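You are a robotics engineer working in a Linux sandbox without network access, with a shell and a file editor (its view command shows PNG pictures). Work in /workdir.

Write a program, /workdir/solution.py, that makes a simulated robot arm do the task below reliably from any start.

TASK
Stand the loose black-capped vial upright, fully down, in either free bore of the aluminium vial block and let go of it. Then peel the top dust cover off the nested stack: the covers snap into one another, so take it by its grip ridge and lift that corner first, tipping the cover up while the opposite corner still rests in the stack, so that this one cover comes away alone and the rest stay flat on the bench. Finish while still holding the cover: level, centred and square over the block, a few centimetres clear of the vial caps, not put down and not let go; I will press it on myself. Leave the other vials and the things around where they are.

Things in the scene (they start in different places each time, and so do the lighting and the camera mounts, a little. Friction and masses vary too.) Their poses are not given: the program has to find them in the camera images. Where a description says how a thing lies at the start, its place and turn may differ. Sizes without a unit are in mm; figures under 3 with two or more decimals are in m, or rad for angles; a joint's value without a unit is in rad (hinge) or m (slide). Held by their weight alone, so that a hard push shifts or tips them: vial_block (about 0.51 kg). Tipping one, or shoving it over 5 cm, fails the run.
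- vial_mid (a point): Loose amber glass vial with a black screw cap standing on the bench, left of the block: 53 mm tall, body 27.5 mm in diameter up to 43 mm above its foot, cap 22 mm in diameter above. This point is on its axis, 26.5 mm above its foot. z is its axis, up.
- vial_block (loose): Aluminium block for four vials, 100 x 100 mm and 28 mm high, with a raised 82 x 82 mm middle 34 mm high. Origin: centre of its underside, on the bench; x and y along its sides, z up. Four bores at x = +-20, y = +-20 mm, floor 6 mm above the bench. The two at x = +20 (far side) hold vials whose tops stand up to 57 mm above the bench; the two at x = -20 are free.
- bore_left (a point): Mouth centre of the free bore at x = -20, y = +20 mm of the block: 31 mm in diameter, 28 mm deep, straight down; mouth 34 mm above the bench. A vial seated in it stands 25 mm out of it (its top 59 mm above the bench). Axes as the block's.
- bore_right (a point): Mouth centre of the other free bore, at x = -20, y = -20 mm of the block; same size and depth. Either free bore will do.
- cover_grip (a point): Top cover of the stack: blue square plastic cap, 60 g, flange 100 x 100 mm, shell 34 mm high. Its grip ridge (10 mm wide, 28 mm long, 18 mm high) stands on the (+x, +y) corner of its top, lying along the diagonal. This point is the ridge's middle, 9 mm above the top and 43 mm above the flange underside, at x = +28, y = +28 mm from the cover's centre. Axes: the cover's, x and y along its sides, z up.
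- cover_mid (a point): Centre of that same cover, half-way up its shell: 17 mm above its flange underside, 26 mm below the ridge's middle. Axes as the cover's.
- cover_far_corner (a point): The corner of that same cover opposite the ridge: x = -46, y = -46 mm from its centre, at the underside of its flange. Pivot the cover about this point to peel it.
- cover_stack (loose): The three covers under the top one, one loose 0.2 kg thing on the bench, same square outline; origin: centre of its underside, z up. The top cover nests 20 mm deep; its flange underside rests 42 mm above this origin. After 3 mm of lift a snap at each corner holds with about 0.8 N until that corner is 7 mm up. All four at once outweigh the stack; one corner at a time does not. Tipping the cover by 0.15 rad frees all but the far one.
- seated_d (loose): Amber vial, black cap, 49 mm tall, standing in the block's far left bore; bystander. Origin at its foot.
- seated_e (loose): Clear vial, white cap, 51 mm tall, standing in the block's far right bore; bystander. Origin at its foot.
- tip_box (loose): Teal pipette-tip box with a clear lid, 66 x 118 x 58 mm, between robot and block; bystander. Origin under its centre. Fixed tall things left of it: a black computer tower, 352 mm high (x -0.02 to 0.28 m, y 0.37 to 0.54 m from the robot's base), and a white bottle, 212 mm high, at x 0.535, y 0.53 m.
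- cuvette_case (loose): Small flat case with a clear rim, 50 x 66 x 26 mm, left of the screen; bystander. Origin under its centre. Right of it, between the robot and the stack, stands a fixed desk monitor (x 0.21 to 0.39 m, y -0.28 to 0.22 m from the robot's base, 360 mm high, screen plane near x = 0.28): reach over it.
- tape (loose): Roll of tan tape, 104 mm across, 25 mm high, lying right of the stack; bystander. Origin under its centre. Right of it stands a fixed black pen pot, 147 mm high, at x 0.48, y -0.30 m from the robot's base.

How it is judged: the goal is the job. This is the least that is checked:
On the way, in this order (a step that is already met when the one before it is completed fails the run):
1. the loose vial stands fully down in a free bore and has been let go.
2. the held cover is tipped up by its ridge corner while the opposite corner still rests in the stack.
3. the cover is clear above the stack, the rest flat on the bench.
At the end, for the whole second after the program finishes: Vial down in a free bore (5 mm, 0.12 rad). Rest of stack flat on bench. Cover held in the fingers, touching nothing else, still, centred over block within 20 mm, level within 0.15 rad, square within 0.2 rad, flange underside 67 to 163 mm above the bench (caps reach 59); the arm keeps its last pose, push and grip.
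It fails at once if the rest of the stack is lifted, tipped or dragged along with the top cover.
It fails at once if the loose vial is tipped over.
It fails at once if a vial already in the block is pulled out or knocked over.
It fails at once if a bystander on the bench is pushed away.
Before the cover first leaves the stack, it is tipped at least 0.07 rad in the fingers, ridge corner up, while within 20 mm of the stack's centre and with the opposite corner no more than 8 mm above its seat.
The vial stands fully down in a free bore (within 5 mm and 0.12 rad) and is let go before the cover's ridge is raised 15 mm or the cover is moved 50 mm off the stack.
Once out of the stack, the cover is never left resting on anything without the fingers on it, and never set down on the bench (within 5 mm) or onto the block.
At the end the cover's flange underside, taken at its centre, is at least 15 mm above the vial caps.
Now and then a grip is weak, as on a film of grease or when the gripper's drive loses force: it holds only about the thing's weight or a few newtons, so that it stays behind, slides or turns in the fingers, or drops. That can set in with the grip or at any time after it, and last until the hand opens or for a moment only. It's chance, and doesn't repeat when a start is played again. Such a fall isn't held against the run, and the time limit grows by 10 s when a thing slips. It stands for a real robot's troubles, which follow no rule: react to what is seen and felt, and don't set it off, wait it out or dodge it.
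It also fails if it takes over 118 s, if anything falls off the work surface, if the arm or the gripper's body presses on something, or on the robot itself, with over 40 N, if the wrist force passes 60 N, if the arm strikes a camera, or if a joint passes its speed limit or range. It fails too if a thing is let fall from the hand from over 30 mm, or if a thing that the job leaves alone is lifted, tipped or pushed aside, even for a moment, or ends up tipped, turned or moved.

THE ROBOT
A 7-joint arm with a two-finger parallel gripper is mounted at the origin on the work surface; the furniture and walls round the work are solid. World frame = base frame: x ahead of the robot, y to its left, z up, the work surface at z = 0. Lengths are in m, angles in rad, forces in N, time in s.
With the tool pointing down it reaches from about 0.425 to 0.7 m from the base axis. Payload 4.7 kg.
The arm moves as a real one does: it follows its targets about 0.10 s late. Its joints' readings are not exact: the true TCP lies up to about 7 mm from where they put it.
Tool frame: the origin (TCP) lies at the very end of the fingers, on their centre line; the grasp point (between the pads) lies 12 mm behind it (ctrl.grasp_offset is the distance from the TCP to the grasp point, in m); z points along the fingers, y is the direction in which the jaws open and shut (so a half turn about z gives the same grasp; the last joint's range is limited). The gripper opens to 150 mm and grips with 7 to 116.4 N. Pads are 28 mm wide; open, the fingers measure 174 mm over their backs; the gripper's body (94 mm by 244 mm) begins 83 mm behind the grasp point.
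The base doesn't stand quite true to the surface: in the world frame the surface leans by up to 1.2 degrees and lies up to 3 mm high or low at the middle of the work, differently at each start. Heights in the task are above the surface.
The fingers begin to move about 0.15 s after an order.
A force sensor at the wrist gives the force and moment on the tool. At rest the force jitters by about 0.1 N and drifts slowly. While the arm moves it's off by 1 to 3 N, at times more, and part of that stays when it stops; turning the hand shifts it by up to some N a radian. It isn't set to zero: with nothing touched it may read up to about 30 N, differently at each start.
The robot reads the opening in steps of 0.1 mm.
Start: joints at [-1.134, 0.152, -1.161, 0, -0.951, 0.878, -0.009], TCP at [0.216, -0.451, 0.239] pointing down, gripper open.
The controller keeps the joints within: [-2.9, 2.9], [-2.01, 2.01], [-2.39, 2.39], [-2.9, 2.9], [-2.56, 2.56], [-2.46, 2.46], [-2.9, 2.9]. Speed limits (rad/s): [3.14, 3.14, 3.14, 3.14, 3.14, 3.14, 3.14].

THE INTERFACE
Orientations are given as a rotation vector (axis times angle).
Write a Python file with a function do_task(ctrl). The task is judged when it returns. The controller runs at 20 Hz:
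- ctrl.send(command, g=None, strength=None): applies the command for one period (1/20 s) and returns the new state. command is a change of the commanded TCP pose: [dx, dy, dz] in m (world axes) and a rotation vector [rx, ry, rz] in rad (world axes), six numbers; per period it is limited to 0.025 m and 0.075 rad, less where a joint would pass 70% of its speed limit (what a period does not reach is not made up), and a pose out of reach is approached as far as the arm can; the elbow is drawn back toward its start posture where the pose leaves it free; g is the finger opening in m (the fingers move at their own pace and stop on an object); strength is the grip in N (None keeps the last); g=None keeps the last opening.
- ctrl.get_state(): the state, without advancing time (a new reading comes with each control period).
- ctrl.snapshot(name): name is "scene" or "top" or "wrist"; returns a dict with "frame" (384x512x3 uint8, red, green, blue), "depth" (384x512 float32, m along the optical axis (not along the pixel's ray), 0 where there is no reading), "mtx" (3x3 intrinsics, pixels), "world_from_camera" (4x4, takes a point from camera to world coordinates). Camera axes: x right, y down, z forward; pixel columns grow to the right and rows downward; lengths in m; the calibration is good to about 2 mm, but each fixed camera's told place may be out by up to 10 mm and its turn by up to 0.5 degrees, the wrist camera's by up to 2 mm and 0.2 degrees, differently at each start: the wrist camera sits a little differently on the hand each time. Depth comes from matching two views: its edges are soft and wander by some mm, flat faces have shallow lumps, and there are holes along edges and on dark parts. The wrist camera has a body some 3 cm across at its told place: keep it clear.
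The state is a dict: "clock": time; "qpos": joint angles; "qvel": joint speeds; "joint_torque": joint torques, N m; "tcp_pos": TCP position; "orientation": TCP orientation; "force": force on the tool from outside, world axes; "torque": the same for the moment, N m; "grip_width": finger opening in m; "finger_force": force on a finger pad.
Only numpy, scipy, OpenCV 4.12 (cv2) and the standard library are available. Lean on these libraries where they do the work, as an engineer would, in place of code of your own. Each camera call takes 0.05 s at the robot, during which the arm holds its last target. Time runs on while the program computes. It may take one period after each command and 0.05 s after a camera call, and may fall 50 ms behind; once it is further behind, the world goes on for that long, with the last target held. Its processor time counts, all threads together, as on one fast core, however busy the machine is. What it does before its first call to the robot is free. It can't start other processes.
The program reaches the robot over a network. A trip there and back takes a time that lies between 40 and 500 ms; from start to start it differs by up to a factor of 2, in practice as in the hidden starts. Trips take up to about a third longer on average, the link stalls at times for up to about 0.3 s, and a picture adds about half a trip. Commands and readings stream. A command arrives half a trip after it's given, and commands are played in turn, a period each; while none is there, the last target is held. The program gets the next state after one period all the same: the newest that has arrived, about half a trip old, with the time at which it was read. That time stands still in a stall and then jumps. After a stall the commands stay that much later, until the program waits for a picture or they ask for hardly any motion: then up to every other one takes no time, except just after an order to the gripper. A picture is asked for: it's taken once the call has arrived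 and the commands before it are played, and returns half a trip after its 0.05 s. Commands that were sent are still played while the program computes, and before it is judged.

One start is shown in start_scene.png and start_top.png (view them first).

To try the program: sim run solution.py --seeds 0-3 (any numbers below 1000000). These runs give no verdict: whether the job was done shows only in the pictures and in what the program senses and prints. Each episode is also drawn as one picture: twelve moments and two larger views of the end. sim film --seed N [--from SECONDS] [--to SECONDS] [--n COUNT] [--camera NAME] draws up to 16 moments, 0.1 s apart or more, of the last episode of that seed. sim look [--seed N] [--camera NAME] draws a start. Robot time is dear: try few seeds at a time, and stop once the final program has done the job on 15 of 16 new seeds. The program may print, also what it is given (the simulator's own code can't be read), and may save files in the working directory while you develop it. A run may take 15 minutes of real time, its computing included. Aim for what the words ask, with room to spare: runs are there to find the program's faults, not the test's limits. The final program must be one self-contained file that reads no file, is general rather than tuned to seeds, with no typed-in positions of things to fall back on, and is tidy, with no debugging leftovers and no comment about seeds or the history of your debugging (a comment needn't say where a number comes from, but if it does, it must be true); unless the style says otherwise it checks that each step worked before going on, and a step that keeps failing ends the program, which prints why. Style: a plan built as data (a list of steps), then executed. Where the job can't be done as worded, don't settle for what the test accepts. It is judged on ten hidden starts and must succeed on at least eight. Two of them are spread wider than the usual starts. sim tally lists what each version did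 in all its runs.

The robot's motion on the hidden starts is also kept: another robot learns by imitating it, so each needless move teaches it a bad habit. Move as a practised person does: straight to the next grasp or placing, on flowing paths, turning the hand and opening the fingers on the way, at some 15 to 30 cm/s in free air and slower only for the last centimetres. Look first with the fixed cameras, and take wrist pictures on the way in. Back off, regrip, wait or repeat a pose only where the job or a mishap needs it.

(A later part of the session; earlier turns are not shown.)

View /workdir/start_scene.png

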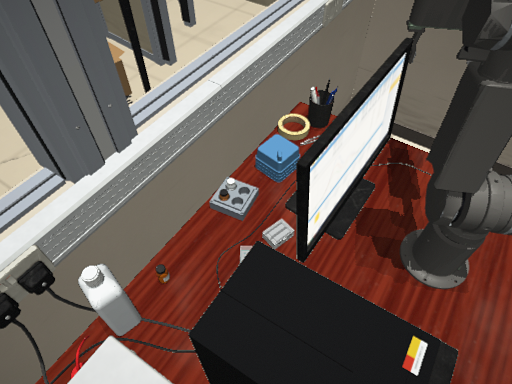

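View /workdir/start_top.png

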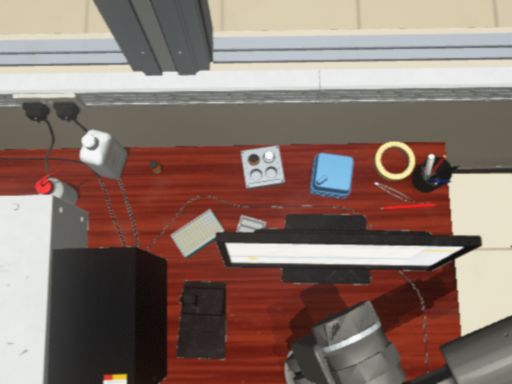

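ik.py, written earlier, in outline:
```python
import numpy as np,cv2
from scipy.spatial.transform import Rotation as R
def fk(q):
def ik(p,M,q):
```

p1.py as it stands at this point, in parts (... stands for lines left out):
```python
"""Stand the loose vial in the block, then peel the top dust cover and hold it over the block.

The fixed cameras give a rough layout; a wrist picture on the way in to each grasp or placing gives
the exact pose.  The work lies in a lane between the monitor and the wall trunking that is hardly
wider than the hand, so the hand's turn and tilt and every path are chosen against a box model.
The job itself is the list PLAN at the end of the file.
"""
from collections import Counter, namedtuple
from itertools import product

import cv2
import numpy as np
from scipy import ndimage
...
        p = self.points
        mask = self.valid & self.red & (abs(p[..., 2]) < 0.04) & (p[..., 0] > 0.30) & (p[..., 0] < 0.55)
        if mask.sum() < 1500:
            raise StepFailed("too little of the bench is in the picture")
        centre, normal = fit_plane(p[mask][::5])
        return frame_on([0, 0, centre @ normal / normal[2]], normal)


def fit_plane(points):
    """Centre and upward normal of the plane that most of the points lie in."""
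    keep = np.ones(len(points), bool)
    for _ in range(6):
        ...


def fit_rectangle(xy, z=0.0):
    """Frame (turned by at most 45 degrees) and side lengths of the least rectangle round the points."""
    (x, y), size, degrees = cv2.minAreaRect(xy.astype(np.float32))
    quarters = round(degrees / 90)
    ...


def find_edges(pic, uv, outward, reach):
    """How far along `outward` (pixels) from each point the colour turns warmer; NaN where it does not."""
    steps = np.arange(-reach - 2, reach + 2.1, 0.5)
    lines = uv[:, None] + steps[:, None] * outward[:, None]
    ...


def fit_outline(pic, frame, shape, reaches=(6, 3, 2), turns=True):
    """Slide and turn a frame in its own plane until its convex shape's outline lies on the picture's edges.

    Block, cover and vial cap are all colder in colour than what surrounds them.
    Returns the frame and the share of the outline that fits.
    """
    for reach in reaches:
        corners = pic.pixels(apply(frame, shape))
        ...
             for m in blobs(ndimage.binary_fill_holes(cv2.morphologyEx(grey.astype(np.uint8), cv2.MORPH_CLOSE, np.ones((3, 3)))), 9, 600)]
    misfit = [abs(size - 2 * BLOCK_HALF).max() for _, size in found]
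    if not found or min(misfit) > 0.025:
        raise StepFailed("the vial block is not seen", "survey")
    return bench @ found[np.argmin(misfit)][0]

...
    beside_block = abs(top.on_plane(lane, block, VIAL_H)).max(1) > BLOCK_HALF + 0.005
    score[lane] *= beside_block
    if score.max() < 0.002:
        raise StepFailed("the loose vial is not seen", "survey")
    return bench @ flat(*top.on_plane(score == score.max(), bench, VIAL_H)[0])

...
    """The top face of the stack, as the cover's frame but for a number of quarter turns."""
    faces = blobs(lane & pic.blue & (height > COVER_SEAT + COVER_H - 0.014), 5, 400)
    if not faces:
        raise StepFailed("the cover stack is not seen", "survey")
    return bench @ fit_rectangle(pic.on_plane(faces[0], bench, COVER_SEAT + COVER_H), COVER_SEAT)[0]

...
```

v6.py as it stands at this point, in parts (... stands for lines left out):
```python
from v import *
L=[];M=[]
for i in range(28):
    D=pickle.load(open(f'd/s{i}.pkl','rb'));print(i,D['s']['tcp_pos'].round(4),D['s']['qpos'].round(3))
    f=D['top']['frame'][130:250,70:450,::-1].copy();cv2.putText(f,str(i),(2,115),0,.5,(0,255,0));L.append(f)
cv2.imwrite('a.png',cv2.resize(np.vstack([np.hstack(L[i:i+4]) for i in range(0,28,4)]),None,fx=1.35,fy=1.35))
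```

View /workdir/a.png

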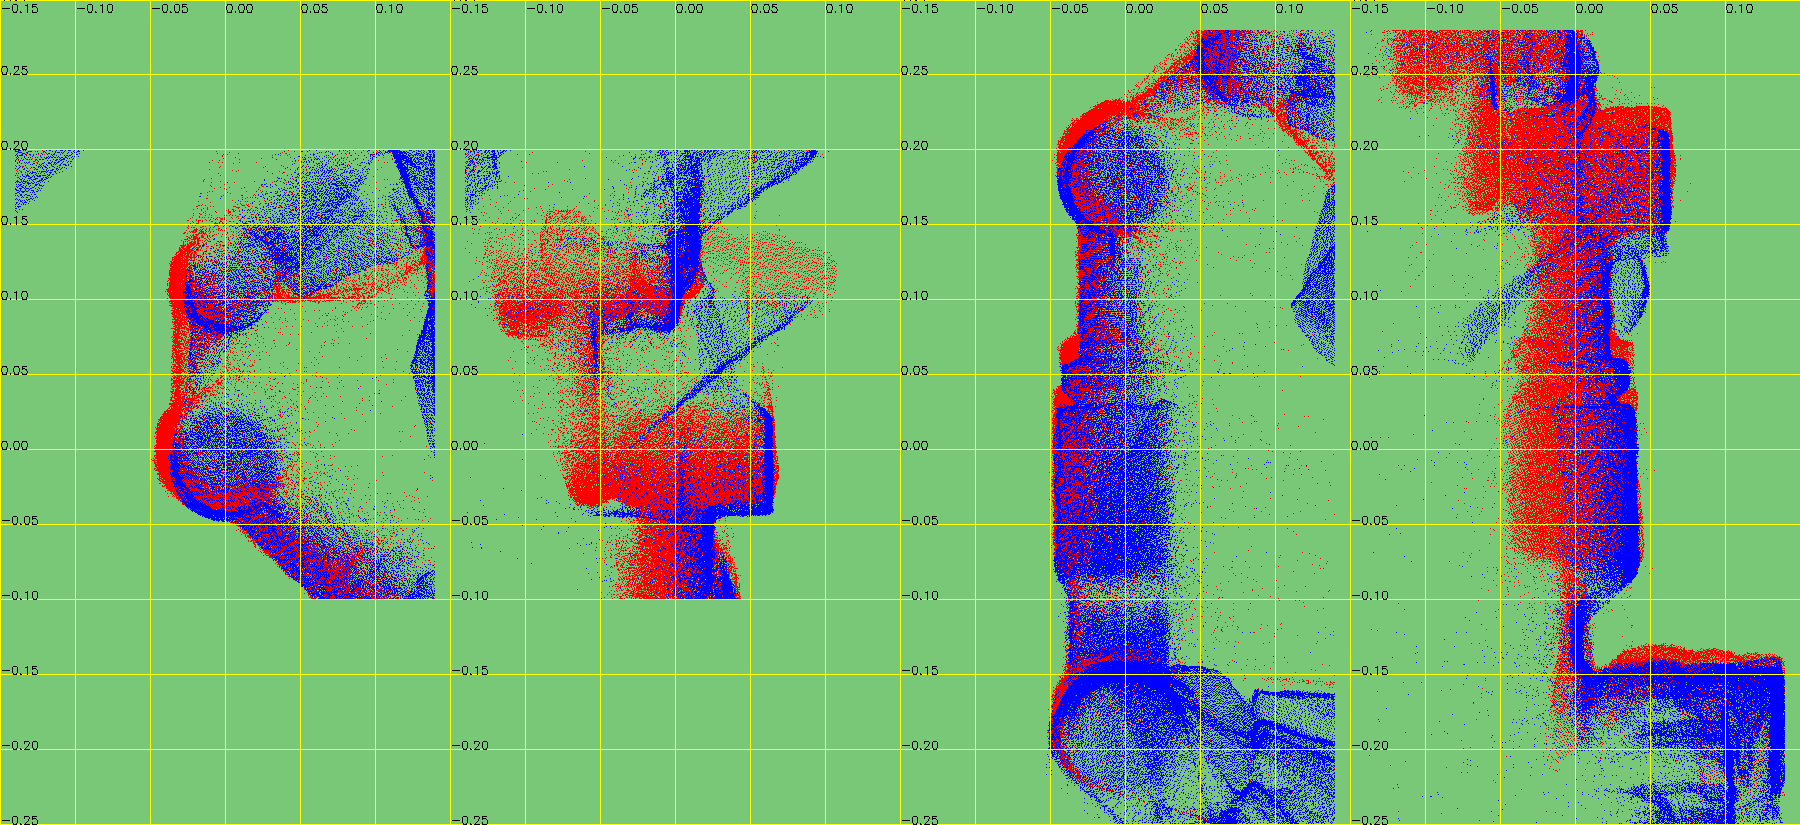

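```bash
cd /workdir; cat > solution.py <<'E'
"""Stand the loose vial in the block, then peel the top dust cover and hold it over the block.

The fixed cameras give a rough layout; a wrist picture on the way in to each grasp or placing gives
the exact pose.  The work lies in a lane between the monitor and the wall trunking that is hardly
wider than the hand, so the hand's turn and lean and every path are chosen against a box model.
The job itself is the list PLAN at the end of the file.

Things and hand poses are kept in the bench frame: the world frame, tipped onto the measured bench top.
A hand pose is six numbers: x, y, z of the TCP; the heading of the wrist camera's side of the hand;
the lean of the hand toward that side; and a roll.  With no lean or roll the fingers point down.
"""
from collections import Counter, namedtuple
from itertools import product

import cv2
import numpy as np
from scipy import ndimage
from scipy.optimize import least_squares
from scipy.spatial.transform import Rotation

inv, norm = np.linalg.inv, np.linalg.norm

# ---------------------------------------------------------------- the things (m)
VIAL_R, VIAL_SHOULDER, VIAL_H, CAP_R = 0.01375, 0.043, 0.053, 0.011
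BLOCK_HALF, BLOCK_RIM, BLOCK_TOP, BORE_FLOOR, CAP_TOPS = 0.050, 0.028, 0.034, 0.006, 0.059
FREE_BORE = np.array([-0.020, 0.020, BORE_FLOOR])
COVER_HALF, SHELL_HALF, COVER_H, COVER_SEAT, COVER_NEST = 0.050, 0.044, 0.034, 0.042, 0.020
RIDGE, RIDGE_W, RIDGE_H = np.array([0.028, 0.028, COVER_H]), 0.010, 0.018
FAR_CORNER = np.array([-0.046, -0.046, 0.0])

# ---------------------------------------------------------------- the work cell (m)
LANE = np.array([[0.33, -0.24], [0.60, 0.50]])                  # the part of the bench that is searched
FIXTURES = [                                                    # x, y and z ranges
    ((0.628, 1.000), (-1.000, 1.000), (0.150, 0.265)),          # wall trunking and sill
    ((0.668, 1.000), (-1.000, 1.000), (0.000, 0.265)),          # wall
    ((0.663, 1.000), (0.240, 0.430), (0.000, 1.500)),           # window post
    ((0.585, 0.630), (0.555, 0.700), (0.150, 0.250)),           # mains plugs
    ((0.240, 0.300), (-0.280, 0.222), (0.000, 0.367)),          # monitor: screen,
    ((0.240, 0.316), (-0.210, 0.160), (0.000, 0.312)),          # back
    ((0.240, 0.335), (-0.085, 0.025), (0.000, 0.220)),          # and neck
    ((-0.020, 0.280), (0.370, 0.540), (0.000, 0.352)),          # computer tower
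    ((0.000, 0.470), (0.585, 0.800), (0.000, 0.265)),           # instrument and wash bottle
    ((0.485, 0.572), (0.495, 0.570), (0.000, 0.190)),           # bottle
    ((0.513, 0.557), (0.508, 0.552), (0.000, 0.212)),           # and its cap
    ((0.430, 0.530), (-0.350, -0.250), (0.000, 0.150)),         # pen pot
]

# ---------------------------------------------------------------- the robot
PERIOD = 0.05
START = np.array([0.2157, -0.4511, 0.2385, -1.125, 0.0, 0.0])   # the commanded hand pose at the start
WRIST_TO_TCP, PAD_HALF, FINGER_THICK = 0.362, 0.013, 0.012
LAST_JOINT_RANGE = 2.86
BRACKET_COLUMNS, BRACKET_ROW, FINGER_ROW = (140, 262), 160, 212  # what the hand hides in a wrist picture

# ---------------------------------------------------------------- how the job is done
FAST, NEAR, SLOW, CREEP = 0.27, 0.15, 0.05, 0.02                # m/s
ACCEL, TURN_ARM = 0.55, 0.22                                    # m/s2; m of path that a radian counts for
ROOMY, TIGHT = 0.022, 0.004                                     # clearance aimed for, and least accepted
VIAL_OPEN, VIAL_GRIP, RIDGE_OPEN, RIDGE_GRIP = 0.048, 20.0, 0.030, 50.0
TIP_GAP = 0.003                                                 # fingertips above the block or the cover
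PEEL_ANGLE, PEEL_LIFT = 0.18, 0.012
HOLD_HEIGHT = CAP_TOPS + 0.042                                  # the flange at the end
TOUCH = 5.0                                                     # N
TRIES = 4


class StepFailed(Exception):
    """A step did not work; `resume` names the step to go on from (None: it cannot be mended)."""

    def __init__(self, why, resume=None):
        super().__init__(why)
        self.resume = resume


# ---------------------------------------------------------------- frames and shapes
def pose(p=(0, 0, 0), turn=(0, 0, 0)):
    T = np.eye(4)
    T[:3, :3], T[:3, 3] = cv2.Rodrigues(np.array(turn, float))[0], p
    return T


def flat(x=0.0, y=0.0, z=0.0, yaw=0.0):
    return pose((x, y, z), (0, 0, yaw))


def apply(T, points):
    return np.asarray(points) @ T[:3, :3].T + T[:3, 3]


def yaw_of(T):
    return np.arctan2(T[1, 0], T[0, 0])


def tilt_of(T):
    return np.arccos(np.clip(T[2, 2], -1, 1))


def wrap(angle, period=2 * np.pi):
    return (angle + period / 2) % period - period / 2


def frame_on(point, normal):
    """The frame at `point` whose z is `normal`, reached from the upright one by the least turn."""
    return pose(point, np.cross([0, 0, 1], normal) / np.sinc(np.arccos(min(normal[2], 1)) / np.pi))


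DOWN = np.diag([-1.0, 1.0, -1.0])


def tool_frame(hand):
    """The tool frame of a hand pose, or of each of an array of them."""
    hand = np.asarray(hand)
    T = np.tile(np.eye(4), hand.shape[:-1] + (1, 1))
    T[..., :3, :3], T[..., :3, 3] = Rotation.from_euler("ZYX", hand[..., 3:]).as_matrix() @ DOWN, hand[..., :3]
    return T


def hand_pose(T):
    return np.r_[T[:3, 3], Rotation.from_matrix(T[:3, :3] @ DOWN).as_euler("ZYX")]


def raised(hand, by):
    return hand + np.array([0, 0, by, 0, 0, 0])


def ring(radius, z, n=24):
    a = (np.arange(n) + 0.5) * 2 * np.pi / n
    return np.c_[radius * np.cos(a), radius * np.sin(a), np.full(n, z)]


def square(half, z, corner=0.0):
    """The outline of a square whose corners are rounded to the given radius."""
    return np.unique(ring(corner, z, 16) + np.sign(ring(1, 0, 16)) * (half - corner), axis=0)


def grid(*axes):
    return np.array(list(product(*axes)), float)


CAP_SHAPE = np.vstack([ring(CAP_R, VIAL_SHOULDER + 0.001), ring(CAP_R, VIAL_H)])
BLOCK_SHAPE = np.vstack([square(BLOCK_HALF, 0), square(BLOCK_HALF, BLOCK_RIM)])
COVER_SHAPE = np.vstack([square(COVER_HALF, 0.003, 0.013), square(SHELL_HALF, COVER_H, 0.010)])
STACK_SHAPE = np.vstack([COVER_SHAPE, square(COVER_HALF, -COVER_SEAT, 0.013)])


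# ---------------------------------------------------------------- pictures
class Picture:
    def __init__(self, shot, correction=np.eye(4)):
        self.K, self.T = shot["mtx"], shot["world_from_camera"] @ correction
        self.depth, self.valid = shot["depth"], shot["depth"] > 0
        self.nearest = cv2.erode(np.where(self.valid, self.depth, np.float32(9)), np.ones((9, 9), np.uint8))
        v, u = np.indices(self.depth.shape, dtype=np.float32)
        self.rays = cv2.transform(cv2.merge([u, v, np.ones_like(u)]), inv(self.K))
        self.points = self.rays * self.depth[..., None]
        r, g, b = cv2.split(shot["frame"].astype(np.float32))
        self.bright, self.warmth, self.hue = np.maximum(r, b), r - b, (r - b) / (r + b + 10)
        self.red = (r > 1.35 * g + 4) & (r > 1.35 * b)
        self.blue = (b > 1.2 * r + 5) & (g > 1.1 * r) & (b > 1.08 * g)

    def stand_on_bench(self):
        """Measure the bench top, refer the picture to the bench frame from now on, and return that frame."""
        p = self.cloud()[::3, ::3][(self.valid & self.red)[::3, ::3]].astype(float)
        p = p[(abs(p[:, 2]) < 0.04) & (p[:, 0] > 0.25) & (p[:, 0] < 0.55)]
        if len(p) < 300:
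            raise StepFailed("too little of the bench is in the picture")
        centre, normal = fit_plane(p)
        bench = frame_on([0, 0, centre @ normal / normal[2]], normal)
        self.T = inv(bench) @ self.T
        return bench

    def cloud(self, frame=np.eye(4)):
        return cv2.transform(self.points, (inv(frame) @ self.T)[:3])

    def pixels(self, points):
        c = apply(inv(self.T), points) @ self.K.T
        return c[..., :2] / c[..., 2:]

    def at_height(self, mask, z):
        """The x, y where the rays of the masked pixels pass the height z."""
        rays = self.rays[mask] @ self.T[:3, :3].T
        return self.T[:2, 3] + rays[:, :2] * (z - self.T[2, 3]) / rays[:, 2:]


def sample(image, uv):
    return ndimage.map_coordinates(image, [uv[..., 1], uv[..., 0]], order=1, mode="nearest")


def fit_plane(points):
    """Centre and upward normal of the plane that most of the points lie in."""
    keep = np.ones(len(points), bool)
    for _ in range(6):
        centre = points[keep].mean(0)
        normal = np.linalg.eigh(np.cov(points[keep].T))[1][:, 0]
        off = (points - centre) @ normal
        off = abs(off - np.median(off))
        keep = off <= 2.5 * np.median(off)
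    return centre, normal * np.sign(normal[2])


def blobs(mask, opening, least):
    """The connected parts of a mask that are `opening` pixels wide and `least` in area, largest first."""
    mask = cv2.morphologyEx(mask.astype(np.uint8), cv2.MORPH_OPEN, np.ones((opening, opening), np.uint8))
    _, labels, stats, _ = cv2.connectedComponentsWithStats(mask, connectivity=4)
    area = stats[1:, cv2.CC_STAT_AREA]
    return [labels == i + 1 for i in np.argsort(-area) if area[i] >= least]


def fit_rectangle(xy, z=0.0):
    """Frame (turned by at most 45 degrees) and side lengths of the least rectangle round the points."""
    (x, y), size, degrees = cv2.minAreaRect(xy.astype(np.float32))
    quarters = round(degrees / 90)
    return flat(x, y, z, np.radians(degrees - 90 * quarters)), np.roll(size, quarters)


def find_edges(pic, uv, outward, reach):
    """How far along `outward` (pixels) from each point the colour turns warmer; NaN where it does not."""
    steps = np.arange(-reach - 2, reach + 2.1, 0.5)
    lines = uv[:, None] + steps[:, None] * outward[:, None]
    hue = sample(pic.hue, lines)
    rise = hue[:, 6:-2] - hue[:, 2:-6]
    near = rise.argmax(1)[:, None] + np.arange(9)
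    slope = np.diff(np.take_along_axis(sample(pic.warmth, lines), near, 1)).clip(0) ** 2
    at = (slope * (steps[near[:, 1:]] - 0.25)).sum(1) / (slope.sum(1) + 1e-9)
    return np.where((rise.max(1) > 0.10) & (slope.sum(1) > 20), at, np.nan)


def fit_outline(pic, frame, shape, reaches=(8, 4, 2), turns=True):
    """Slide and turn a frame in its own plane until its convex shape's outline lies on the picture's edges.

    Block, cover and vial cap are all colder in colour than what surrounds them.
    Returns the frame and the share of the outline that fits.
    """
    for reach in reaches:
        corners = pic.pixels(apply(frame, shape))
        hull = cv2.convexHull(corners.astype(np.float32), returnPoints=False).ravel()
        side = corners[np.roll(hull, -1)] - corners[hull]
        walk = np.r_[0, np.cumsum(norm(side, axis=1))]
        at = np.linspace(0, walk[-1], 160, endpoint=False)
        which = np.searchsorted(walk, at, "right") - 1
        points = np.column_stack([np.interp(at, walk, c) for c in shape[np.r_[hull, hull[0]]].T])
        outward = side[which][:, ::-1] * [1, -1] / np.diff(walk)[which, None]
        uv = pic.pixels(apply(frame, points))
        off = find_edges(pic, uv, outward, reach)
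        hidden = sample(pic.nearest, uv) < apply(inv(pic.T) @ frame, points)[:, 2] - 0.06
        seen = np.isfinite(off) & ~hidden & np.all((uv > 3) & (uv < np.array(pic.depth.shape[::-1]) - 4), axis=1)
        if seen.sum() < 30:
            return frame, 0.0
        nudges = [flat(x=0.001), flat(y=0.001), flat(yaw=0.01 * turns)]
        J = [((pic.pixels(apply(frame @ n, points)) - uv) * outward).sum(1) for n in nudges]
        J = np.vstack([np.column_stack(J + [np.ones(len(uv))])[seen], np.diag([0.05, 0.05, 0.05, 2.0])])
        wanted = np.r_[off[seen], np.zeros(4)]
        fit = least_squares(lambda x: J @ x - wanted, np.zeros(4), lambda x: J.copy(), loss="cauchy",
                            f_scale=reach / 5, ftol=1e-4)
        frame = frame @ flat(0.001 * fit.x[0], 0.001 * fit.x[1], 0, 0.01 * fit.x[2])
    return frame, (abs(fit.fun[:-4]) < 0.8).sum() / len(uv)


# ---------------------------------------------------------------- the fixed cameras: rough layout
def lane_heights(pic):
    """The height of each pixel, holes filled, and which pixels lie in the lane."""
    nearest = ndimage.distance_transform_edt(~pic.valid, return_distances=False, return_indices=True)
    p = pic.cloud()[tuple(nearest)]
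    return cv2.medianBlur(p[..., 2].copy(), 3), np.all((p[..., :2] > LANE[0]) & (p[..., :2] < LANE[1]), axis=-1)


def rough_block(top, height, lane):
    grey = (lane & ~top.red & ~top.blue & (height > 0.008) & (height < 0.046)).astype(np.uint8)
    grey = ndimage.binary_fill_holes(cv2.morphologyEx(grey, cv2.MORPH_CLOSE, np.ones((3, 3))))
    found = [fit_rectangle(top.at_height(mask, BLOCK_RIM)) for mask in blobs(grey, 9, 600)]
    misfit = [abs(size - 2 * BLOCK_HALF).max() for _, size in found]
    if not found or min(misfit) > 0.025:
        raise StepFailed("the vial block is not seen", "survey")
    return fit_outline(top, found[np.argmin(misfit)][0], BLOCK_SHAPE, (4, 2))[0]


def rough_vial(top, height, lane, block):
    """The foot of the small dark-topped thing that stands by itself left of the block."""
    ground = cv2.morphologyEx(height, cv2.MORPH_OPEN, cv2.getStructuringElement(cv2.MORPH_ELLIPSE, (19, 19)))
    bump = cv2.GaussianBlur(height - np.maximum(ground, 0), (0, 0), 1.5)
    dark = cv2.GaussianBlur((~top.red & (top.bright < 120)).astype(np.float32), (0, 0), 2.0)
    where = lane & (ground < 0.025) & (height < 0.07)
    xy = top.at_height(where, VIAL_H)
    in_block = apply(inv(block), np.c_[xy, np.zeros(len(xy))])
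    score = (bump * dark)[where] * (abs(in_block).max(1) > BLOCK_HALF + 0.005) * (xy[:, 1] > block[1, 3] - 0.02)
    if score.max() < 0.002:
        raise StepFailed("the loose vial is not seen", "survey")
    return flat(*xy[score.argmax()])


def rough_cover(pic, height, lane):
    """The top cover's frame, but for a number of quarter turns."""
    faces = blobs(lane & pic.blue & (height > COVER_SEAT + COVER_H - 0.016), 5, 400)
    if not faces:
        raise StepFailed("the cover stack is not seen", "survey")
    cover = fit_rectangle(pic.at_height(faces[0], COVER_SEAT + COVER_H), COVER_SEAT)[0]
    return fit_outline(pic, cover, STACK_SHAPE, (5, 4, 3, 2))[0]


def ridge_patch(cover, quarters, half_width, z):
    """Points over the ridge's place if the cover is turned by so many quarter turns."""
    patch = grid(np.linspace(-0.011, 0.009, 9), np.linspace(-half_width, half_width, 7), [z])
    return apply(cover @ flat(yaw=quarters * np.pi / 2) @ flat(*RIDGE, np.pi / 4), patch)


def ridge_evidence(pic, cover):
    """For each quarter turn of the cover, how much the ridge's place stands out in height and shading."""
    height = np.where(pic.valid, pic.cloud(cover)[..., 2], COVER_H)
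    places = [pic.pixels(ridge_patch(cover, k, 0.007, RIDGE_H / 2)) for k in range(4)]
    shades = [np.log(sample(pic.bright, uv) + 1) for uv in places]
    return np.array([sample(height, uv).mean() / 0.005 + shade.std() / 0.06 for uv, shade in zip(places, shades)])


def tall_bystanders(top, height, lane):
    """Boxes round the pale things in the lane that reach up to the fingers, like the tip box."""
    boxes = []
    for mask in blobs(lane & ~top.red & ~top.blue & (top.bright > 60) & (height > 0.040) & (height < 0.085), 7, 400):
        z = np.median(height[mask])
        frame, size = fit_rectangle(top.at_height(mask, z))
        boxes.append((frame, np.r_[size / 2, z + 0.004]))
    return boxes


# ---------------------------------------------------------------- the wrist camera: exact poses
def jaw_offset(pic, tool, opening):
    """How far along the tool's y the picture shows the middle between the pads, where it should be 0."""
    offsets = []
    for side in (1, -1):
        tip = grid(np.linspace(-0.007, 0.007, 25), [side * opening / 2], [0])
        uv = pic.pixels(apply(tool, tip))
        inward = pic.pixels(apply(tool, tip - [0, side * 0.001, 0])) - uv
        per_mm = norm(inward, axis=1)
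        off = find_edges(pic, uv, inward / per_mm[:, None], 7) / per_mm
        if np.isfinite(off).sum() < 8:
            return 0.0
        offsets.append(-side * 0.001 * np.nanmedian(off))
    return np.mean(offsets)


def find_vial(pic, near, within, foot=0.0):
    """The frame of a vial that stands upright near the given one with its foot at that height, or None."""
    p = pic.cloud(flat(*near[:2, 3], foot))
    caps = pic.valid & (abs(p[..., 2] - VIAL_H) < 0.006) & (norm(p[..., :2], axis=-1) < within + CAP_R)
    for mask in blobs(caps & (pic.hue < 0.25) & (pic.bright < 150), 3, 80):
        xy = pic.at_height(mask, foot + VIAL_H)
        if np.ptp(xy, axis=0).max() < 3 * CAP_R:
            return flat(*xy.mean(0), foot + np.median(p[mask][:, 2]) - VIAL_H)
    return None


def find_block(pic, near):
    p = pic.cloud(near)
    top = pic.valid & ~pic.red & ~pic.blue & (abs(p[..., :2]).max(-1) < BLOCK_HALF + 0.03)
    top = ndimage.binary_fill_holes(top & (abs(p[..., 2] - BLOCK_RIM - 0.003) < 0.008))
    guesses = [fit_rectangle(pic.at_height(mask, BLOCK_RIM))[0] for mask in blobs(top, 5, 2000)[:1]]
    return max((fit_outline(pic, guess, BLOCK_SHAPE) for guess in guesses + [near]), key=lambda fit: fit[1])


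def cover_face(pic, near):
    """The frame `near`, tipped and raised onto the cover's top face as the picture shows it, or None."""
    for thickness in (0.030, 0.008, 0.003):
        p = pic.cloud(near @ flat(z=COVER_H))[::2, ::2][(pic.valid & pic.blue)[::2, ::2]].astype(float)
        p = p[(abs(p[:, :2]).max(1) < SHELL_HALF - 0.006) & (abs(p[:, 2]) < thickness)]
        if len(p) < 150:
            return None
        centre, normal = fit_plane(p)
        near = near @ flat(z=COVER_H) @ frame_on([0, 0, centre @ normal / normal[2]], normal) @ flat(z=-COVER_H)
    return near


def find_cover(pic, near):
    """The frame of a cover that lies near the given one, its ridge on the (+x, +y) corner, or None."""
    face = cover_face(pic, near)
    if face is None:
        return None
    p = pic.cloud(face)
    masks = blobs(pic.valid & pic.blue & (abs(p[..., 2] - COVER_H) < 0.004) & (norm(p[..., :2], axis=-1) < 0.11), 3, 1500)
    guesses = [face @ fit_rectangle(p[mask][:, :2])[0] for mask in masks[:1]] + [face]
    seated = tilt_of(face) < 0.035 and abs(face[2, 3] - COVER_SEAT) < 0.004
    if seated:
        guesses = [flat(*g[:2, 3], face[2, 3], yaw_of(g)) for g in guesses]
    cover, share = max((fit_outline(pic, g, STACK_SHAPE if seated else COVER_SHAPE) for g in guesses),
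                       key=lambda fit: fit[1])
    above = np.where(pic.valid & pic.blue, p[..., 2] - COVER_H, 0)
    rise = [np.median(sample(above, pic.pixels(ridge_patch(cover, k, 0.003, RIDGE_H)))) for k in range(4)]
    if share < 0.35 or max(rise) < RIDGE_H / 3:
        return None
    return cover @ flat(yaw=np.argmax(rise) * np.pi / 2)


# ---------------------------------------------------------------- clearance and paths
def hand_surface():
    """Points on the gripper's body, the wrist camera, its bracket and the neck, in the tool frame."""
    ends = ring(0.031, 0, 12) + np.sign(ring(1, 0, 12)) * [0, 0.091, 0]
    outline = np.vstack([ends, grid((-0.031, 0.031), (-0.05, 0, 0.05), [0])])
    body = [outline * [0.85 if z > -0.1 else 1, 1, 1] + [0, 0, z] for z in np.linspace(-0.225, -0.095, 6)]
    camera = grid((-0.094, -0.059), (-0.031, 0.003), (-0.219, -0.185))
    bracket = grid([-0.065], (-0.02, 0.02), (-0.125, -0.110))
    return np.vstack(body + [camera, bracket] + [ring(0.030, z, 6) for z in (-0.26, -0.30)])


HAND_SURFACE = hand_surface()
NOTHING = np.empty((0, 3))
Stop = namedtuple("Stop", "hand speed blend")       # a point of a path: the speed up to it, how far it is cut


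class Cell:
    """The boxes that the hand, the wrist and what is held must keep clear of."""

    def __init__(self, things, opening, held=NOTHING):
        boxes = [(flat(*np.mean(r, axis=1)), np.ptp(r, axis=1) / 2) for r in FIXTURES] + things
        into = np.array([inv(frame)[:3] for frame, _ in boxes], np.float32)
        self.turn, self.shift = into[:, :, :3].transpose(1, 0, 2).reshape(-1, 3), into[:, :, 3].T.reshape(-1, 1)
        self.half = np.array([half for _, half in boxes], np.float32).T.reshape(-1, 1)
        across = opening / 2 + FINGER_THICK
        fingers = grid((-PAD_HALF, PAD_HALF), (-across, across), (0, -0.025, -0.06)) + [0, 0, 0]
        self.points = np.vstack([HAND_SURFACE, fingers, held])

    def distance(self, points):
        q = abs(self.turn @ points.reshape(-1, 3).T.astype(np.float32) + self.shift) - self.half
        q = q.reshape(3, -1, q.shape[1])
        outside = np.sqrt((np.maximum(q, 0) ** 2).sum(0))
        return (outside + np.minimum(q.max(0), 0)).min(0).reshape(points.shape[:-1])

    def clearance(self, hands):
        """The least distance to a box for each hand pose; -1 where the last joint cannot turn that far."""
        hands = np.atleast_2d(hands)
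        T = tool_frame(hands)
        room = self.distance(self.points @ T[:, :3, :3].transpose(0, 2, 1) + T[:, None, :3, 3]).min(1)
        axis = T[:, :3, 2]
        wrist = T[:, :3, 3] - WRIST_TO_TCP * axis
        out = wrist * [1, 1, 0] / norm(wrist[:, :2], axis=1, keepdims=True)
        right = np.cross(out, [0, 0, 1])
        right -= axis * (right * axis).sum(1, keepdims=True)
        pitch = wrist - 0.075 * out + [0, 0, 0.085]
        motors = np.stack([wrist, wrist + 0.105 * right, pitch + 0.055 * right, pitch - 0.055 * right], 1)
        room = np.minimum(room, (self.distance(motors) - [0.040, 0.040, 0.055, 0.055]).min(1))
        last_joint = np.arctan2(wrist[:, 1], wrist[:, 0]) - hands[:, 3]
        return np.where(abs(last_joint) < LAST_JOINT_RANGE, room, -1.0)

    def route(self, a, b):
        """The stops of a short, clear, rounded path from hand pose a to b."""
        wanted = min(ROOMY, self.clearance([a, b]).min() - 0.003)
        routes = [[]]
        for first, last, x, up in product((0.05, 0.25), (0.65, 0.95), (None, 0.44, 0.47, 0.50), (0, 0.03, 0.07, 0.14)):
            vias = np.array([a + (b - a) * first, a + (b - a) * last])
            vias[:, 0] = vias[:, 0] if x is None else x
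            vias[:, 2] += up
            routes.append(list(vias))
        routes.sort(key=lambda vias: norm(np.diff(np.array([a, *vias, b])[:, :3], axis=0), axis=1).sum())
        best = (-np.inf, None)
        for vias in routes:
            stops = [Stop(via, FAST, 0.25) for via in vias] + [Stop(b, FAST, 0.0)]
            line, _, length = rounded(a, stops)
            room = self.clearance(resample(line, length, np.linspace(0, length[-1], 5 + int(length[-1] / 0.035)))).min()
            if room >= wanted:
                return stops
            best = max(best, (room, stops), key=lambda entry: entry[0])
        if best[0] < min(TIGHT, wanted):
            raise StepFailed("there is no clear path for the hand")
        return best[1]


def crowding(room):
    """The cost, in radians of turning, of having only so much clearance."""
    return np.where(room < TIGHT, 100.0, 0.0) + 90 * np.maximum(ROOMY - room, 0)


def span(delta):
    return norm(delta * [1, 1, 1, TURN_ARM, TURN_ARM, TURN_ARM], axis=-1)


def rounded(start, stops):
    """The path through the stops with its corners cut: hand poses, speed limits and length so far."""
    corners = np.array([start] + [stop.hand for stop in stops])
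    legs = np.diff(corners, axis=0)
    sizes = span(legs) + 1e-9
    share = np.r_[0, [stop.blend for stop in stops[:-1]], 0]
    t = np.linspace(0, 1, 13)[1:, None]
    line, speed = [corners[:1]], [stops[0].speed]
    for i, stop in enumerate(stops):
        cut = min(share[i + 1], *(0.5 * sizes[i:i + 2]))
        enter = stop.hand - legs[i] / sizes[i] * cut
        line.append(line[-1][-1] + t * (enter - line[-1][-1]))
        speed += [stop.speed] * len(t)
        if cut > 0:
            leave = stop.hand + legs[i + 1] / sizes[i + 1] * cut
            line.append((1 - t) ** 2 * enter + 2 * t * (1 - t) * stop.hand + t ** 2 * leave)
            speed += list(np.linspace(stop.speed, stops[i + 1].speed, len(t)))
    line, speed = np.vstack(line), np.array(speed)
    keep = np.r_[True, span(np.diff(line, axis=0)) > 1e-7]
    return line[keep], speed[keep], np.r_[0, np.cumsum(span(np.diff(line[keep], axis=0)))]


def resample(line, length, at):
    return np.column_stack([np.interp(at, length, column) for column in line.T])


def timed(start, stops):
    """The hand pose for each control period along the path, within the limits of speed and acceleration."""
    line, speed, length = rounded(start, stops)
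    if length[-1] < 1e-4:
        return line[-1:]
    s = np.linspace(0, length[-1], 8 + int(length[-1] / 0.002))
    ds, line = s[1], resample(line, length, s)
    bend = ndimage.uniform_filter1d(np.r_[0, span(np.diff(line, 2, axis=0)), 0], 5) / ds ** 2
    v = np.minimum(np.interp(s, length, speed), np.sqrt(ACCEL / (bend + 1e-6)))
    v[[0, -1]] = 0
    gain = 2 * ACCEL * s
    v = np.sqrt(np.minimum(np.minimum.accumulate(v ** 2 - gain) + gain,
                           np.minimum.accumulate((v ** 2 + gain)[::-1])[::-1] - gain).clip(0))
    clock = np.r_[0, np.cumsum(2 * ds / (v[1:] + v[:-1]))]
    at = np.interp(np.arange(-2 * PERIOD, clock[-1] + 3 * PERIOD, PERIOD), clock, s)
    return resample(line, s, ndimage.uniform_filter1d(at, 5, mode="nearest"))[1:]


# ---------------------------------------------------------------- the robot
class Robot:
    def __init__(self, ctrl):
        self.ctrl, self.state = ctrl, ctrl.get_state()
        self.command = tool_frame(START)
        self.bench = np.eye(4)
        self.correction = np.eye(4)
        self.camera = self.K = None

    @property
    def hand(self):
        """The commanded hand pose."""
        return hand_pose(inv(self.bench) @ self.command)

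    @property
    def tool(self):
        """The tool frame as last read."""
        return inv(self.bench) @ pose(self.state["tcp_pos"], self.state["orientation"])

    @property
    def width(self):
        return self.state["grip_width"]

    def calibrate(self, shot):
        """Learn the wrist camera's place on the hand, correcting it sideways by where it sees the pads."""
        pic, tool = Picture(shot), self.bench @ self.tool
        told = inv(tool) @ pic.T
        self.camera, self.K = flat(y=-jaw_offset(pic, tool, self.width)) @ told, pic.K
        self.correction = inv(told) @ self.camera

    def snapshot(self, name):
        shot = self.ctrl.snapshot(name)
        self.state = self.ctrl.get_state()
        return shot

    def look(self):
        """A wrist picture; it also renews the bench frame."""
        self.pause(2)
        pic = Picture(self.snapshot("wrist"), self.correction)
        self.bench = pic.stand_on_bench()
        return pic

    def sees(self, hands, points):
        """For each hand pose, whether the wrist camera has all the points in plain view."""
        into = self.K @ inv(tool_frame(hands) @ self.camera)[:, :3]
        c = into @ np.c_[points, np.ones(len(points))].T
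        u, v = c[:, 0] / c[:, 2], c[:, 1] / c[:, 2]
        bracket = (u > BRACKET_COLUMNS[0]) & (u < BRACKET_COLUMNS[1]) & (v > BRACKET_ROW)
        return np.all((u > 10) & (u < 2 * self.K[0, 2] - 14) & (v > 10) & (v < FINGER_ROW) & ~bracket, axis=1)

    def send(self, target, opening=None, strength=None):
        turn = Rotation.from_matrix(target[:3, :3] @ self.command[:3, :3].T).as_rotvec()
        self.state = self.ctrl.send(np.r_[target[:3, 3] - self.command[:3, 3], turn], opening, strength)
        self.command = target

    def pause(self, periods):
        for _ in range(periods):
            self.send(self.command)

    def move(self, stops, opening=None, until=lambda: False):
        """Follow a path; if `until` comes true on the way, brake and return True."""
        path = self.bench @ tool_frame(timed(self.hand, stops))
        for i, target in enumerate(path):
            before = self.command
            self.send(target, opening if i == 0 else None)
            if until():
                for share in (0.6, 0.3):
                    self.send(pose(share * (target[:3, 3] - before[:3, 3])) @ self.command)
                return True
        return False

    def arrive(self, until=lambda: False):
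        """Wait until the readings show the arm at its target and at rest."""
        for _ in range(20):
            if until():
                return True
            if norm(self.state["tcp_pos"] - self.command[:3, 3]) < 0.002 and abs(self.state["qvel"]).max() < 0.02:
                break
            self.pause(1)
        return False

    def jaws(self, opening, strength=None):
        """Open or close the fingers and return the width at which they come to rest."""
        start, widths = self.width, {}
        self.send(self.command, opening, strength)
        for _ in range(40):
            self.pause(1)
            widths[self.state["clock"]] = self.width
            last = list(widths.values())[-3:]
            if abs(self.width - opening) < 0.003 or (abs(self.width - start) > 0.002 and len(last) == 3 and np.ptp(last) < 0.0004):
                break
        return self.width


# ---------------------------------------------------------------- the job
class Job:
    """What is known of the scene, and the steps of the plan."""

    def __init__(self, ctrl):
        self.robot = Robot(ctrl)
        self.vial = self.block = self.stack = self.cover = None     # frames of the things
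        self.bystanders = []
        self.grasp = None                                           # hand pose of the present grasp
        self.held = None                                            # the held thing in the tool frame
        self.way_out = []                                           # stops that the next path begins with

    # ---- shared by the steps
    def cell(self, opening, held=NOTHING, without=()):
        things = {
            "block": [(self.block, [BLOCK_HALF, BLOCK_HALF, BLOCK_TOP]),
                      (self.block @ flat(x=0.020), [VIAL_R, 0.020 + VIAL_R, CAP_TOPS])],
            "vial": [(self.vial, [VIAL_R, VIAL_R, VIAL_H])],
            "stack": [(self.stack, [COVER_HALF, COVER_HALF, COVER_SEAT + COVER_NEST])],
            "cover": [(self.cover, [COVER_HALF, COVER_HALF, COVER_H]),
                      (self.cover @ flat(*RIDGE), [RIDGE_W, RIDGE_W, RIDGE_H])],
        }
        boxes = [box for name in things if name not in without for box in things[name]]
        return Cell(boxes + self.bystanders, opening, held)

    def viewpoint(self, cell, target, points, way_in):
        """A hand pose on the way to `target`, turned as there, from which the points are in view.

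        `way_in` is how far above the target the path from that pose joins the straight way down.
        """
        offsets = grid(np.arange(-0.13, 0.041, 0.01), np.arange(-0.12, 0.121, 0.015), np.arange(way_in, 0.22, 0.02))
        views = target + np.c_[apply(flat(yaw=target[3]), offsets), np.zeros_like(offsets)]
        views = views[self.robot.sees(views, points)]
        cost = norm(views[:, :3] - self.robot.hand[:3], axis=1) + 2.5 * norm(views[:, :3] - target[:3], axis=1)
        order = np.argsort(cost)[:450]
        views, cost = views[order], cost[order]
        room = np.minimum(cell.clearance(views), cell.clearance((views + raised(target, way_in)) / 2))
        if not len(views) or room.max() < TIGHT:
            raise StepFailed("there is no clear place to look from")
        return views[np.argmin(cost + 0.15 * crowding(room))]

    def travel(self, cell, goal, opening=None, until=lambda: False):
        way_out, self.way_out = self.way_out, []
        start = way_out[-1].hand if way_out else self.robot.hand
        return self.robot.move(way_out + cell.route(start, goal), opening, until)

    def descend(self, target, way_in):
        """From the viewpoint in over the target and straight down onto it."""
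        self.robot.move([Stop(raised(target, way_in), NEAR, way_in / 2), Stop(raised(target, 0.012), NEAR, 0.001),
                         Stop(target, SLOW, 0)])

    def holds(self, width):
        return abs(self.robot.width - width) < 0.003

    # ---- looking round
    def survey(self):
        robot = self.robot
        shots = {name: robot.snapshot(name) for name in ("top", "scene", "wrist")}
        robot.calibrate(shots["wrist"])
        top, side = Picture(shots["top"]), Picture(shots["scene"])
        robot.bench = top.stand_on_bench()
        side.stand_on_bench()
        heights = lane_heights(top)
        self.block = rough_block(top, *heights)
        self.vial = rough_vial(top, *heights, self.block)
        self.bystanders = tall_bystanders(top, *heights)
        cover, from_side = rough_cover(top, *heights), rough_cover(side, *lane_heights(side))
        evidence = ridge_evidence(top, cover) + ridge_evidence(side, from_side)
        self.cover = cover @ flat(yaw=evidence.argmax() * np.pi / 2)
        self.stack = cover @ flat(z=-COVER_SEAT)

    # ---- the vial
    def vial_hands(self, foot, turns):
        """Hand poses that hold a vial with its foot there, so high that the fingertips will clear the block."""
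        height = BLOCK_TOP - BORE_FLOOR + TIP_GAP + PAD_HALF * abs(np.sin(turns[:, 1]))
        return np.c_[np.tile(foot[:2], (len(turns), 1)), foot[2] + height, turns, np.zeros(len(turns))]

    def choose_vial_grasp(self, like=None):
        """The least turn and lean with room both at the vial and at the bore."""
        turns = grid(np.arange(-1.5, 1.51, 0.15), np.arange(-0.40, 0.21, 0.05))
        hands = self.vial_hands(self.vial[:3, 3], turns)
        at_bore = self.vial_hands(apply(self.block, FREE_BORE), turns * [0, 1] + [yaw_of(self.block), 0])
        cost = crowding(self.cell(VIAL_OPEN, without=["vial"]).clearance(hands))
        cost += crowding(Cell([], VIAL_OPEN).clearance(at_bore))
        cost += 0.7 * abs(turns[:, 0] - yaw_of(self.block)) + 1.5 * abs(turns[:, 1])
        if like is not None:
            cost += abs(turns - like[3:5]) @ [2, 5]
        if cost.min() >= 100:
            raise StepFailed("there is no room for the hand at the vial")
        self.grasp = hands[cost.argmin()]

    def look_at_vial(self):
        self.choose_vial_grasp()
        cell = self.cell(VIAL_OPEN)
        self.travel(cell, self.viewpoint(cell, self.grasp, apply(self.vial, ring(0.030, VIAL_H, 8)), 0.05), VIAL_OPEN)
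        pic = self.robot.look()
        vial, share = find_vial(pic, self.vial, 0.035), 0
        if vial is not None:
            vial, share = fit_outline(pic, flat(*vial[:2, 3]), CAP_SHAPE, (4, 3, 2), turns=False)
        if share < 0.45:
            raise StepFailed("the wrist camera does not find the vial", "look at the vial")
        print("vial", vial[:3, 3], self.vial[:3, 3], share)
        shift = pose(vial[:3, 3] - self.vial[:3, 3])
        self.block, self.stack, self.cover = shift @ self.block, shift @ self.stack, shift @ self.cover
        self.bystanders = [(shift @ frame, half) for frame, half in self.bystanders]
        self.vial = vial
        self.choose_vial_grasp(like=self.grasp)

    def grasp_vial(self):
        self.descend(self.grasp, 0.045)
        self.robot.jaws(0.0, VIAL_GRIP)
        if not self.holds(2 * VIAL_R):
            raise StepFailed("the fingers missed the vial")
        self.held = inv(self.robot.tool) @ self.vial
        self.held[1, 3] -= apply(self.held, [0, 0, VIAL_SHOULDER])[1]

    def bore_hand(self):
        """The hand pose that stands the held vial on the floor of the bore."""
        upright = hand_pose(inv(self.held))
        turn = flat(yaw=yaw_of(self.block) - upright[3])
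        return hand_pose(pose(apply(self.block, FREE_BORE)) @ turn @ inv(self.held))

    def carry_vial(self):
        cell = self.cell(2 * VIAL_R, apply(self.held, ring(VIAL_R, 0, 6)), without=["vial"])
        view = self.viewpoint(cell, self.bore_hand(), apply(self.block, square(BLOCK_HALF, BLOCK_RIM)), 0.06)
        self.way_out = [Stop(raised(self.grasp, 0.055), NEAR, 0.035)]
        if self.travel(cell, view, until=lambda: not self.holds(2 * VIAL_R)):
            raise StepFailed("the vial slipped")

    def look_at_block(self):
        block, share = find_block(self.robot.look(), self.block)
        print("block", block[:3, 3], self.block[:3, 3], share)
        if share < 0.5:
            raise StepFailed("the wrist camera does not find the block")
        self.block = block

    def seat_vial(self):
        robot, seated, depth = self.robot, self.bore_hand(), BLOCK_TOP - BORE_FLOOR
        rest = robot.state["force"][2]

        def touches():
            return robot.tool[2, 3] < seated[2] + depth + 0.012 and robot.state["force"][2] > rest + TOUCH

        stops = [Stop(raised(seated, depth + 0.028), NEAR, 0.016), Stop(raised(seated, depth + 0.004), SLOW, 0.001),
                 Stop(raised(seated, depth - 0.005), CREEP, 0.001), Stop(raised(seated, 0.004), SLOW, 0.001),
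                 Stop(seated, CREEP, 0)]
        if (robot.move(stops, until=touches) or robot.arrive(touches)) and robot.tool[2, 3] > seated[2] + depth / 2:
            raise StepFailed("the vial caught on the rim of the bore")
        self.vial = self.block @ pose(FREE_BORE)

    def release_vial(self):
        robot = self.robot
        robot.jaws(0.040)
        cell, seated = self.cell(0.040), robot.hand
        self.way_out = [Stop(raised(seated, 0.050), NEAR, 0.025)]
        self.travel(cell, self.viewpoint(cell, seated, apply(self.vial, ring(CAP_R + 0.003, VIAL_H, 8)), 0.07))
        vial = find_vial(robot.look(), self.vial, 0.006, BORE_FLOOR)
        print("seated", None if vial is None else vial[:3, 3] - self.vial[:3, 3])
        if vial is None or vial[2, 3] > BORE_FLOOR + 0.003:
            raise StepFailed("the vial is not fully down in the bore")

    # ---- the cover
    def ridge_hand(self, lean):
        """The hand pose on the ridge, the wrist camera over the cover's middle."""
        outward, up = 0.004 * np.sin(lean), TIP_GAP + PAD_HALF * abs(np.sin(lean))
        along = self.cover @ flat(*RIDGE, np.pi / 4)
        return hand_pose(along @ tool_frame([outward, 0, up, np.pi, lean, 0]))

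    def peeled(self, hand, angle):
        """The hand pose after tipping the cover by `angle` about its far corner."""
        corner = self.cover @ pose(FAR_CORNER)
        return hand_pose(corner @ pose(turn=angle * np.array([1, -1, 0]) / np.sqrt(2)) @ inv(corner) @ tool_frame(hand))

    def hold_hand(self, held, hand):
        """The best hand pose, coming from `hand`, that holds the cover square over the block, and its cost."""
        options = grid(range(4), (0, -0.04, 0.04, -0.08, 0.08), (0, 0.012))
        covers = [self.block @ flat(0, 0, HOLD_HEIGHT + up, k * np.pi / 2 + skew) for k, skew, up in options]
        hands = np.array([hand_pose(cover @ inv(held)) for cover in covers])
        cost = crowding(Cell([], RIDGE_W).clearance(hands)) + abs(hands[:, 3] - hand[3]) + abs(options) @ [0, 8, 25]
        return hands[cost.argmin()], cost.min()

    def choose_ridge_grasp(self, like=None):
        """The least lean with room for the grasp, the peel and the last pose."""
        best, cell = (np.inf, None), Cell([], RIDGE_OPEN)
        for lean in np.arange(-0.30, 0.66, 0.05):
            hand = self.ridge_hand(lean)
            peeled = self.peeled(hand, PEEL_ANGLE)
            cost = crowding(cell.clearance([hand, raised(hand, 0.04), peeled, raised(peeled, 0.04)]).min())
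            cost += 1.2 * abs(lean + 0.05) + (0 if like is None else 3 * abs(lean - like[4]))
            if cost < best[0]:
                cost += 0.7 * self.hold_hand(inv(tool_frame(hand)) @ self.cover, hand)[1]
                best = min(best, (cost, hand), key=lambda entry: entry[0])
        if best[0] >= 70:
            raise StepFailed("there is no room for the hand at the ridge")
        self.grasp = best[1]

    def look_at_cover(self):
        self.choose_ridge_grasp()
        cell = self.cell(RIDGE_OPEN)
        outline = apply(self.cover, np.vstack([square(SHELL_HALF, COVER_H, 0.01), RIDGE + ring(0.02, RIDGE_H, 6)]))
        self.travel(cell, self.viewpoint(cell, self.grasp, outline, 0.05), RIDGE_OPEN)
        cover = find_cover(self.robot.look(), self.cover)
        if cover is None:
            raise StepFailed("the wrist camera does not find the cover", "look at the cover")
        print("cover", cover[:3, 3], self.cover[:3, 3], yaw_of(cover), yaw_of(self.cover))
        turned = abs(wrap(yaw_of(cover) - yaw_of(self.cover))) > np.pi / 4
        self.cover, self.stack = cover, cover @ flat(z=-COVER_SEAT)
        if turned:
            raise StepFailed("the ridge is on another corner", "look at the cover")
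        self.choose_ridge_grasp(like=self.grasp)

    def grasp_ridge(self):
        self.descend(self.grasp, 0.040)
        self.robot.jaws(0.0, RIDGE_GRIP)
        if not self.holds(RIDGE_W):
            raise StepFailed("the fingers missed the ridge")
        self.held = inv(self.robot.tool) @ self.cover

    def peel(self):
        robot = self.robot
        arc = [self.peeled(self.grasp, angle) for angle in np.linspace(0, PEEL_ANGLE, 7)[1:]]
        stops = [Stop(hand, SLOW, 0.004) for hand in arc] + [Stop(raised(arc[-1], PEEL_LIFT), SLOW, 0)]
        if robot.move(stops, until=lambda: not self.holds(RIDGE_W)):
            raise StepFailed("the ridge slipped")
        pic = robot.look()
        cover = cover_face(pic, robot.tool @ self.held)
        print("peeled", tilt_of(cover), apply(cover, FAR_CORNER), apply(self.cover, FAR_CORNER))

    def carry_cover(self):
        robot = self.robot
        cell = self.cell(RIDGE_W, apply(self.held, square(COVER_HALF, 0, 0.013)), without=["cover"])
        self.way_out = [Stop(raised(robot.hand, 0.040), NEAR, 0.020)]
        if self.travel(cell, self.hold_hand(self.held, robot.hand)[0], until=lambda: not self.holds(RIDGE_W)):
            raise StepFailed("the cover slipped")

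    def check_cover(self):
        pic = self.robot.look()
        cover = cover_face(pic, self.robot.tool @ self.held)
        print("held", tilt_of(cover), (inv(self.block) @ cover)[:3, 3], yaw_of(inv(self.block) @ cover))


Step = namedtuple("Step", "name action")
PLAN = [
    Step("survey", Job.survey),
    Step("look at the vial", Job.look_at_vial),
    Step("grasp the vial", Job.grasp_vial),
    Step("carry the vial", Job.carry_vial),
    Step("look at the block", Job.look_at_block),
    Step("seat the vial", Job.seat_vial),
    Step("let go of the vial", Job.release_vial),
    Step("look at the cover", Job.look_at_cover),
    Step("grasp the ridge", Job.grasp_ridge),
    Step("peel the cover", Job.peel),
    Step("carry the cover", Job.carry_cover),
    Step("check the cover", Job.check_cover),
]


def do_task(ctrl):
    job, failures, names = Job(ctrl), Counter(), [step.name for step in PLAN]
    index = 0
    while index < len(PLAN):
        step = PLAN[index]
        try:
            step.action(job)
            index += 1
        except StepFailed as trouble:
            failures[step.name] += 1
            if trouble.resume is None or failures[step.name] >= TRIES:
                print(f"Stopped at '{step.name}': {trouble}.")
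                return
            print(f"'{step.name}': {trouble}; going on from '{trouble.resume}'.")
            index = names.index(trouble.resume)
    print("Done: the vial is in the block and the cover is held over it.")
E
cat > t4.py <<'E'
import solution as S,pickle,time,sys,numpy as np
from solution import *
import ik as K
np.set_printoptions(precision=3,suppress=True,linewidth=200)
def armroom(cell,hands,q):
    out=[]
    for h in hands:
        T=tool_frame(h);q=K.ik(T[:3,3],T[:3,:3],q);a,M,o,ax,Ms=K.fk(q)
        c=lambda r,ys,z:np.array([[r*np.cos(t),y,z+r*np.sin(t)] for t in np.arange(12)*np.pi/6 for y in ys])
        P=np.vstack([np.vstack([c(.043,(-.07,0,.065),0),c(.034,(-.125,-.06,.015),.115)])@Ms[4].T+o[4],np.vstack([ring(.043,z,8) for z in np.linspace(-.1,.15,8)])@Ms[3].T+o[3]])
        out.append((cell.distance(P).min(),q[6]))
    out=np.array(out);return out[:,0].min(),abs(out[:,1]).max()
class C:
    def __init__(s,D):s.D=D
    def get_state(s):return s.D['s']
    def snapshot(s,n):return s.D[n]
for i in map(int,sys.argv[1:]) if sys.argv[1:] else range(28):
    j=Job(C(pickle.load(open(f'd/s{i}.pkl','rb'))));r=j.robot;t=time.process_time();j.survey();print(i,f'survey {time.process_time()-t:.2f}',j.vial[:2,3],j.block[:2,3],j.cover[:2,3],round(np.degrees(yaw_of(j.cover))+45),len(j.bystanders))
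    def rep(n,cell,target,view):
        global t
        st=cell.route(r.hand,view);dt=time.process_time()-t;P=timed(r.hand,st);bare=Cell([],.03)
        print('   ',n,f'{dt:.2f}s',target[:5],f'room {bare.clearance(target)[0]:.3f}','view',(view-target)[:3],f'path {len(st)} {len(P)*.05:.1f}s room {cell.clearance(P).min():.3f}','arm',np.array(armroom(bare,[view,target],np.array([0,.2,-1.3,0,-.9,.7,-target[3]]))))
        r.command=r.bench@tool_frame(raised(target,.055));t=time.process_time()
    try:
        t=time.process_time();j.choose_vial_grasp();c=j.cell(.048);rep('vial',c,j.grasp,j.viewpoint(c,j.grasp,apply(j.vial,ring(.03,VIAL_H,8)),.05))
        j.held=inv(tool_frame(j.grasp))@j.vial;c=j.cell(.0275,apply(j.held,ring(VIAL_R,0,6)),without=['vial']);b=j.bore_hand();rep('bore',c,b,j.viewpoint(c,b,apply(j.block,square(.05,.028)),.06))
        j.vial=j.block@pose(FREE_BORE);c=j.cell(.04);v=j.viewpoint(c,b,apply(j.vial,ring(.014,VIAL_H,8)),.07);r.command=r.bench@tool_frame(v);t=time.process_time()
        j.choose_ridge_grasp();c=j.cell(.03);rep('ridge',c,j.grasp,j.viewpoint(c,j.grasp,apply(j.cover,np.vstack([square(SHELL_HALF,COVER_H,.01),RIDGE+ring(.02,RIDGE_H,6)])),.05))
        j.held=inv(tool_frame(j.grasp))@j.cover;p=j.peeled(j.grasp,.18);r.command=r.bench@tool_frame(raised(p,.052));h=j.hold_hand(j.held,p)[0]
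        pr=Cell([],.01).clearance(p)[0],armroom(Cell([],.01),[p],np.array([0,.2,-1.3,0,-.9,.7,-p[3]]));t=time.process_time()
        rep(f'hold(peel {pr[0]:.3f} {pr[1][0]:.3f})',j.cell(.01,apply(j.held,square(.05,0,.013)),without=['cover']),h,h)
    except StepFailed as e: print('    FAIL',e)
E
OMP_NUM_THREADS=1 OPENBLAS_NUM_THREADS=1 python3 t4.py
```

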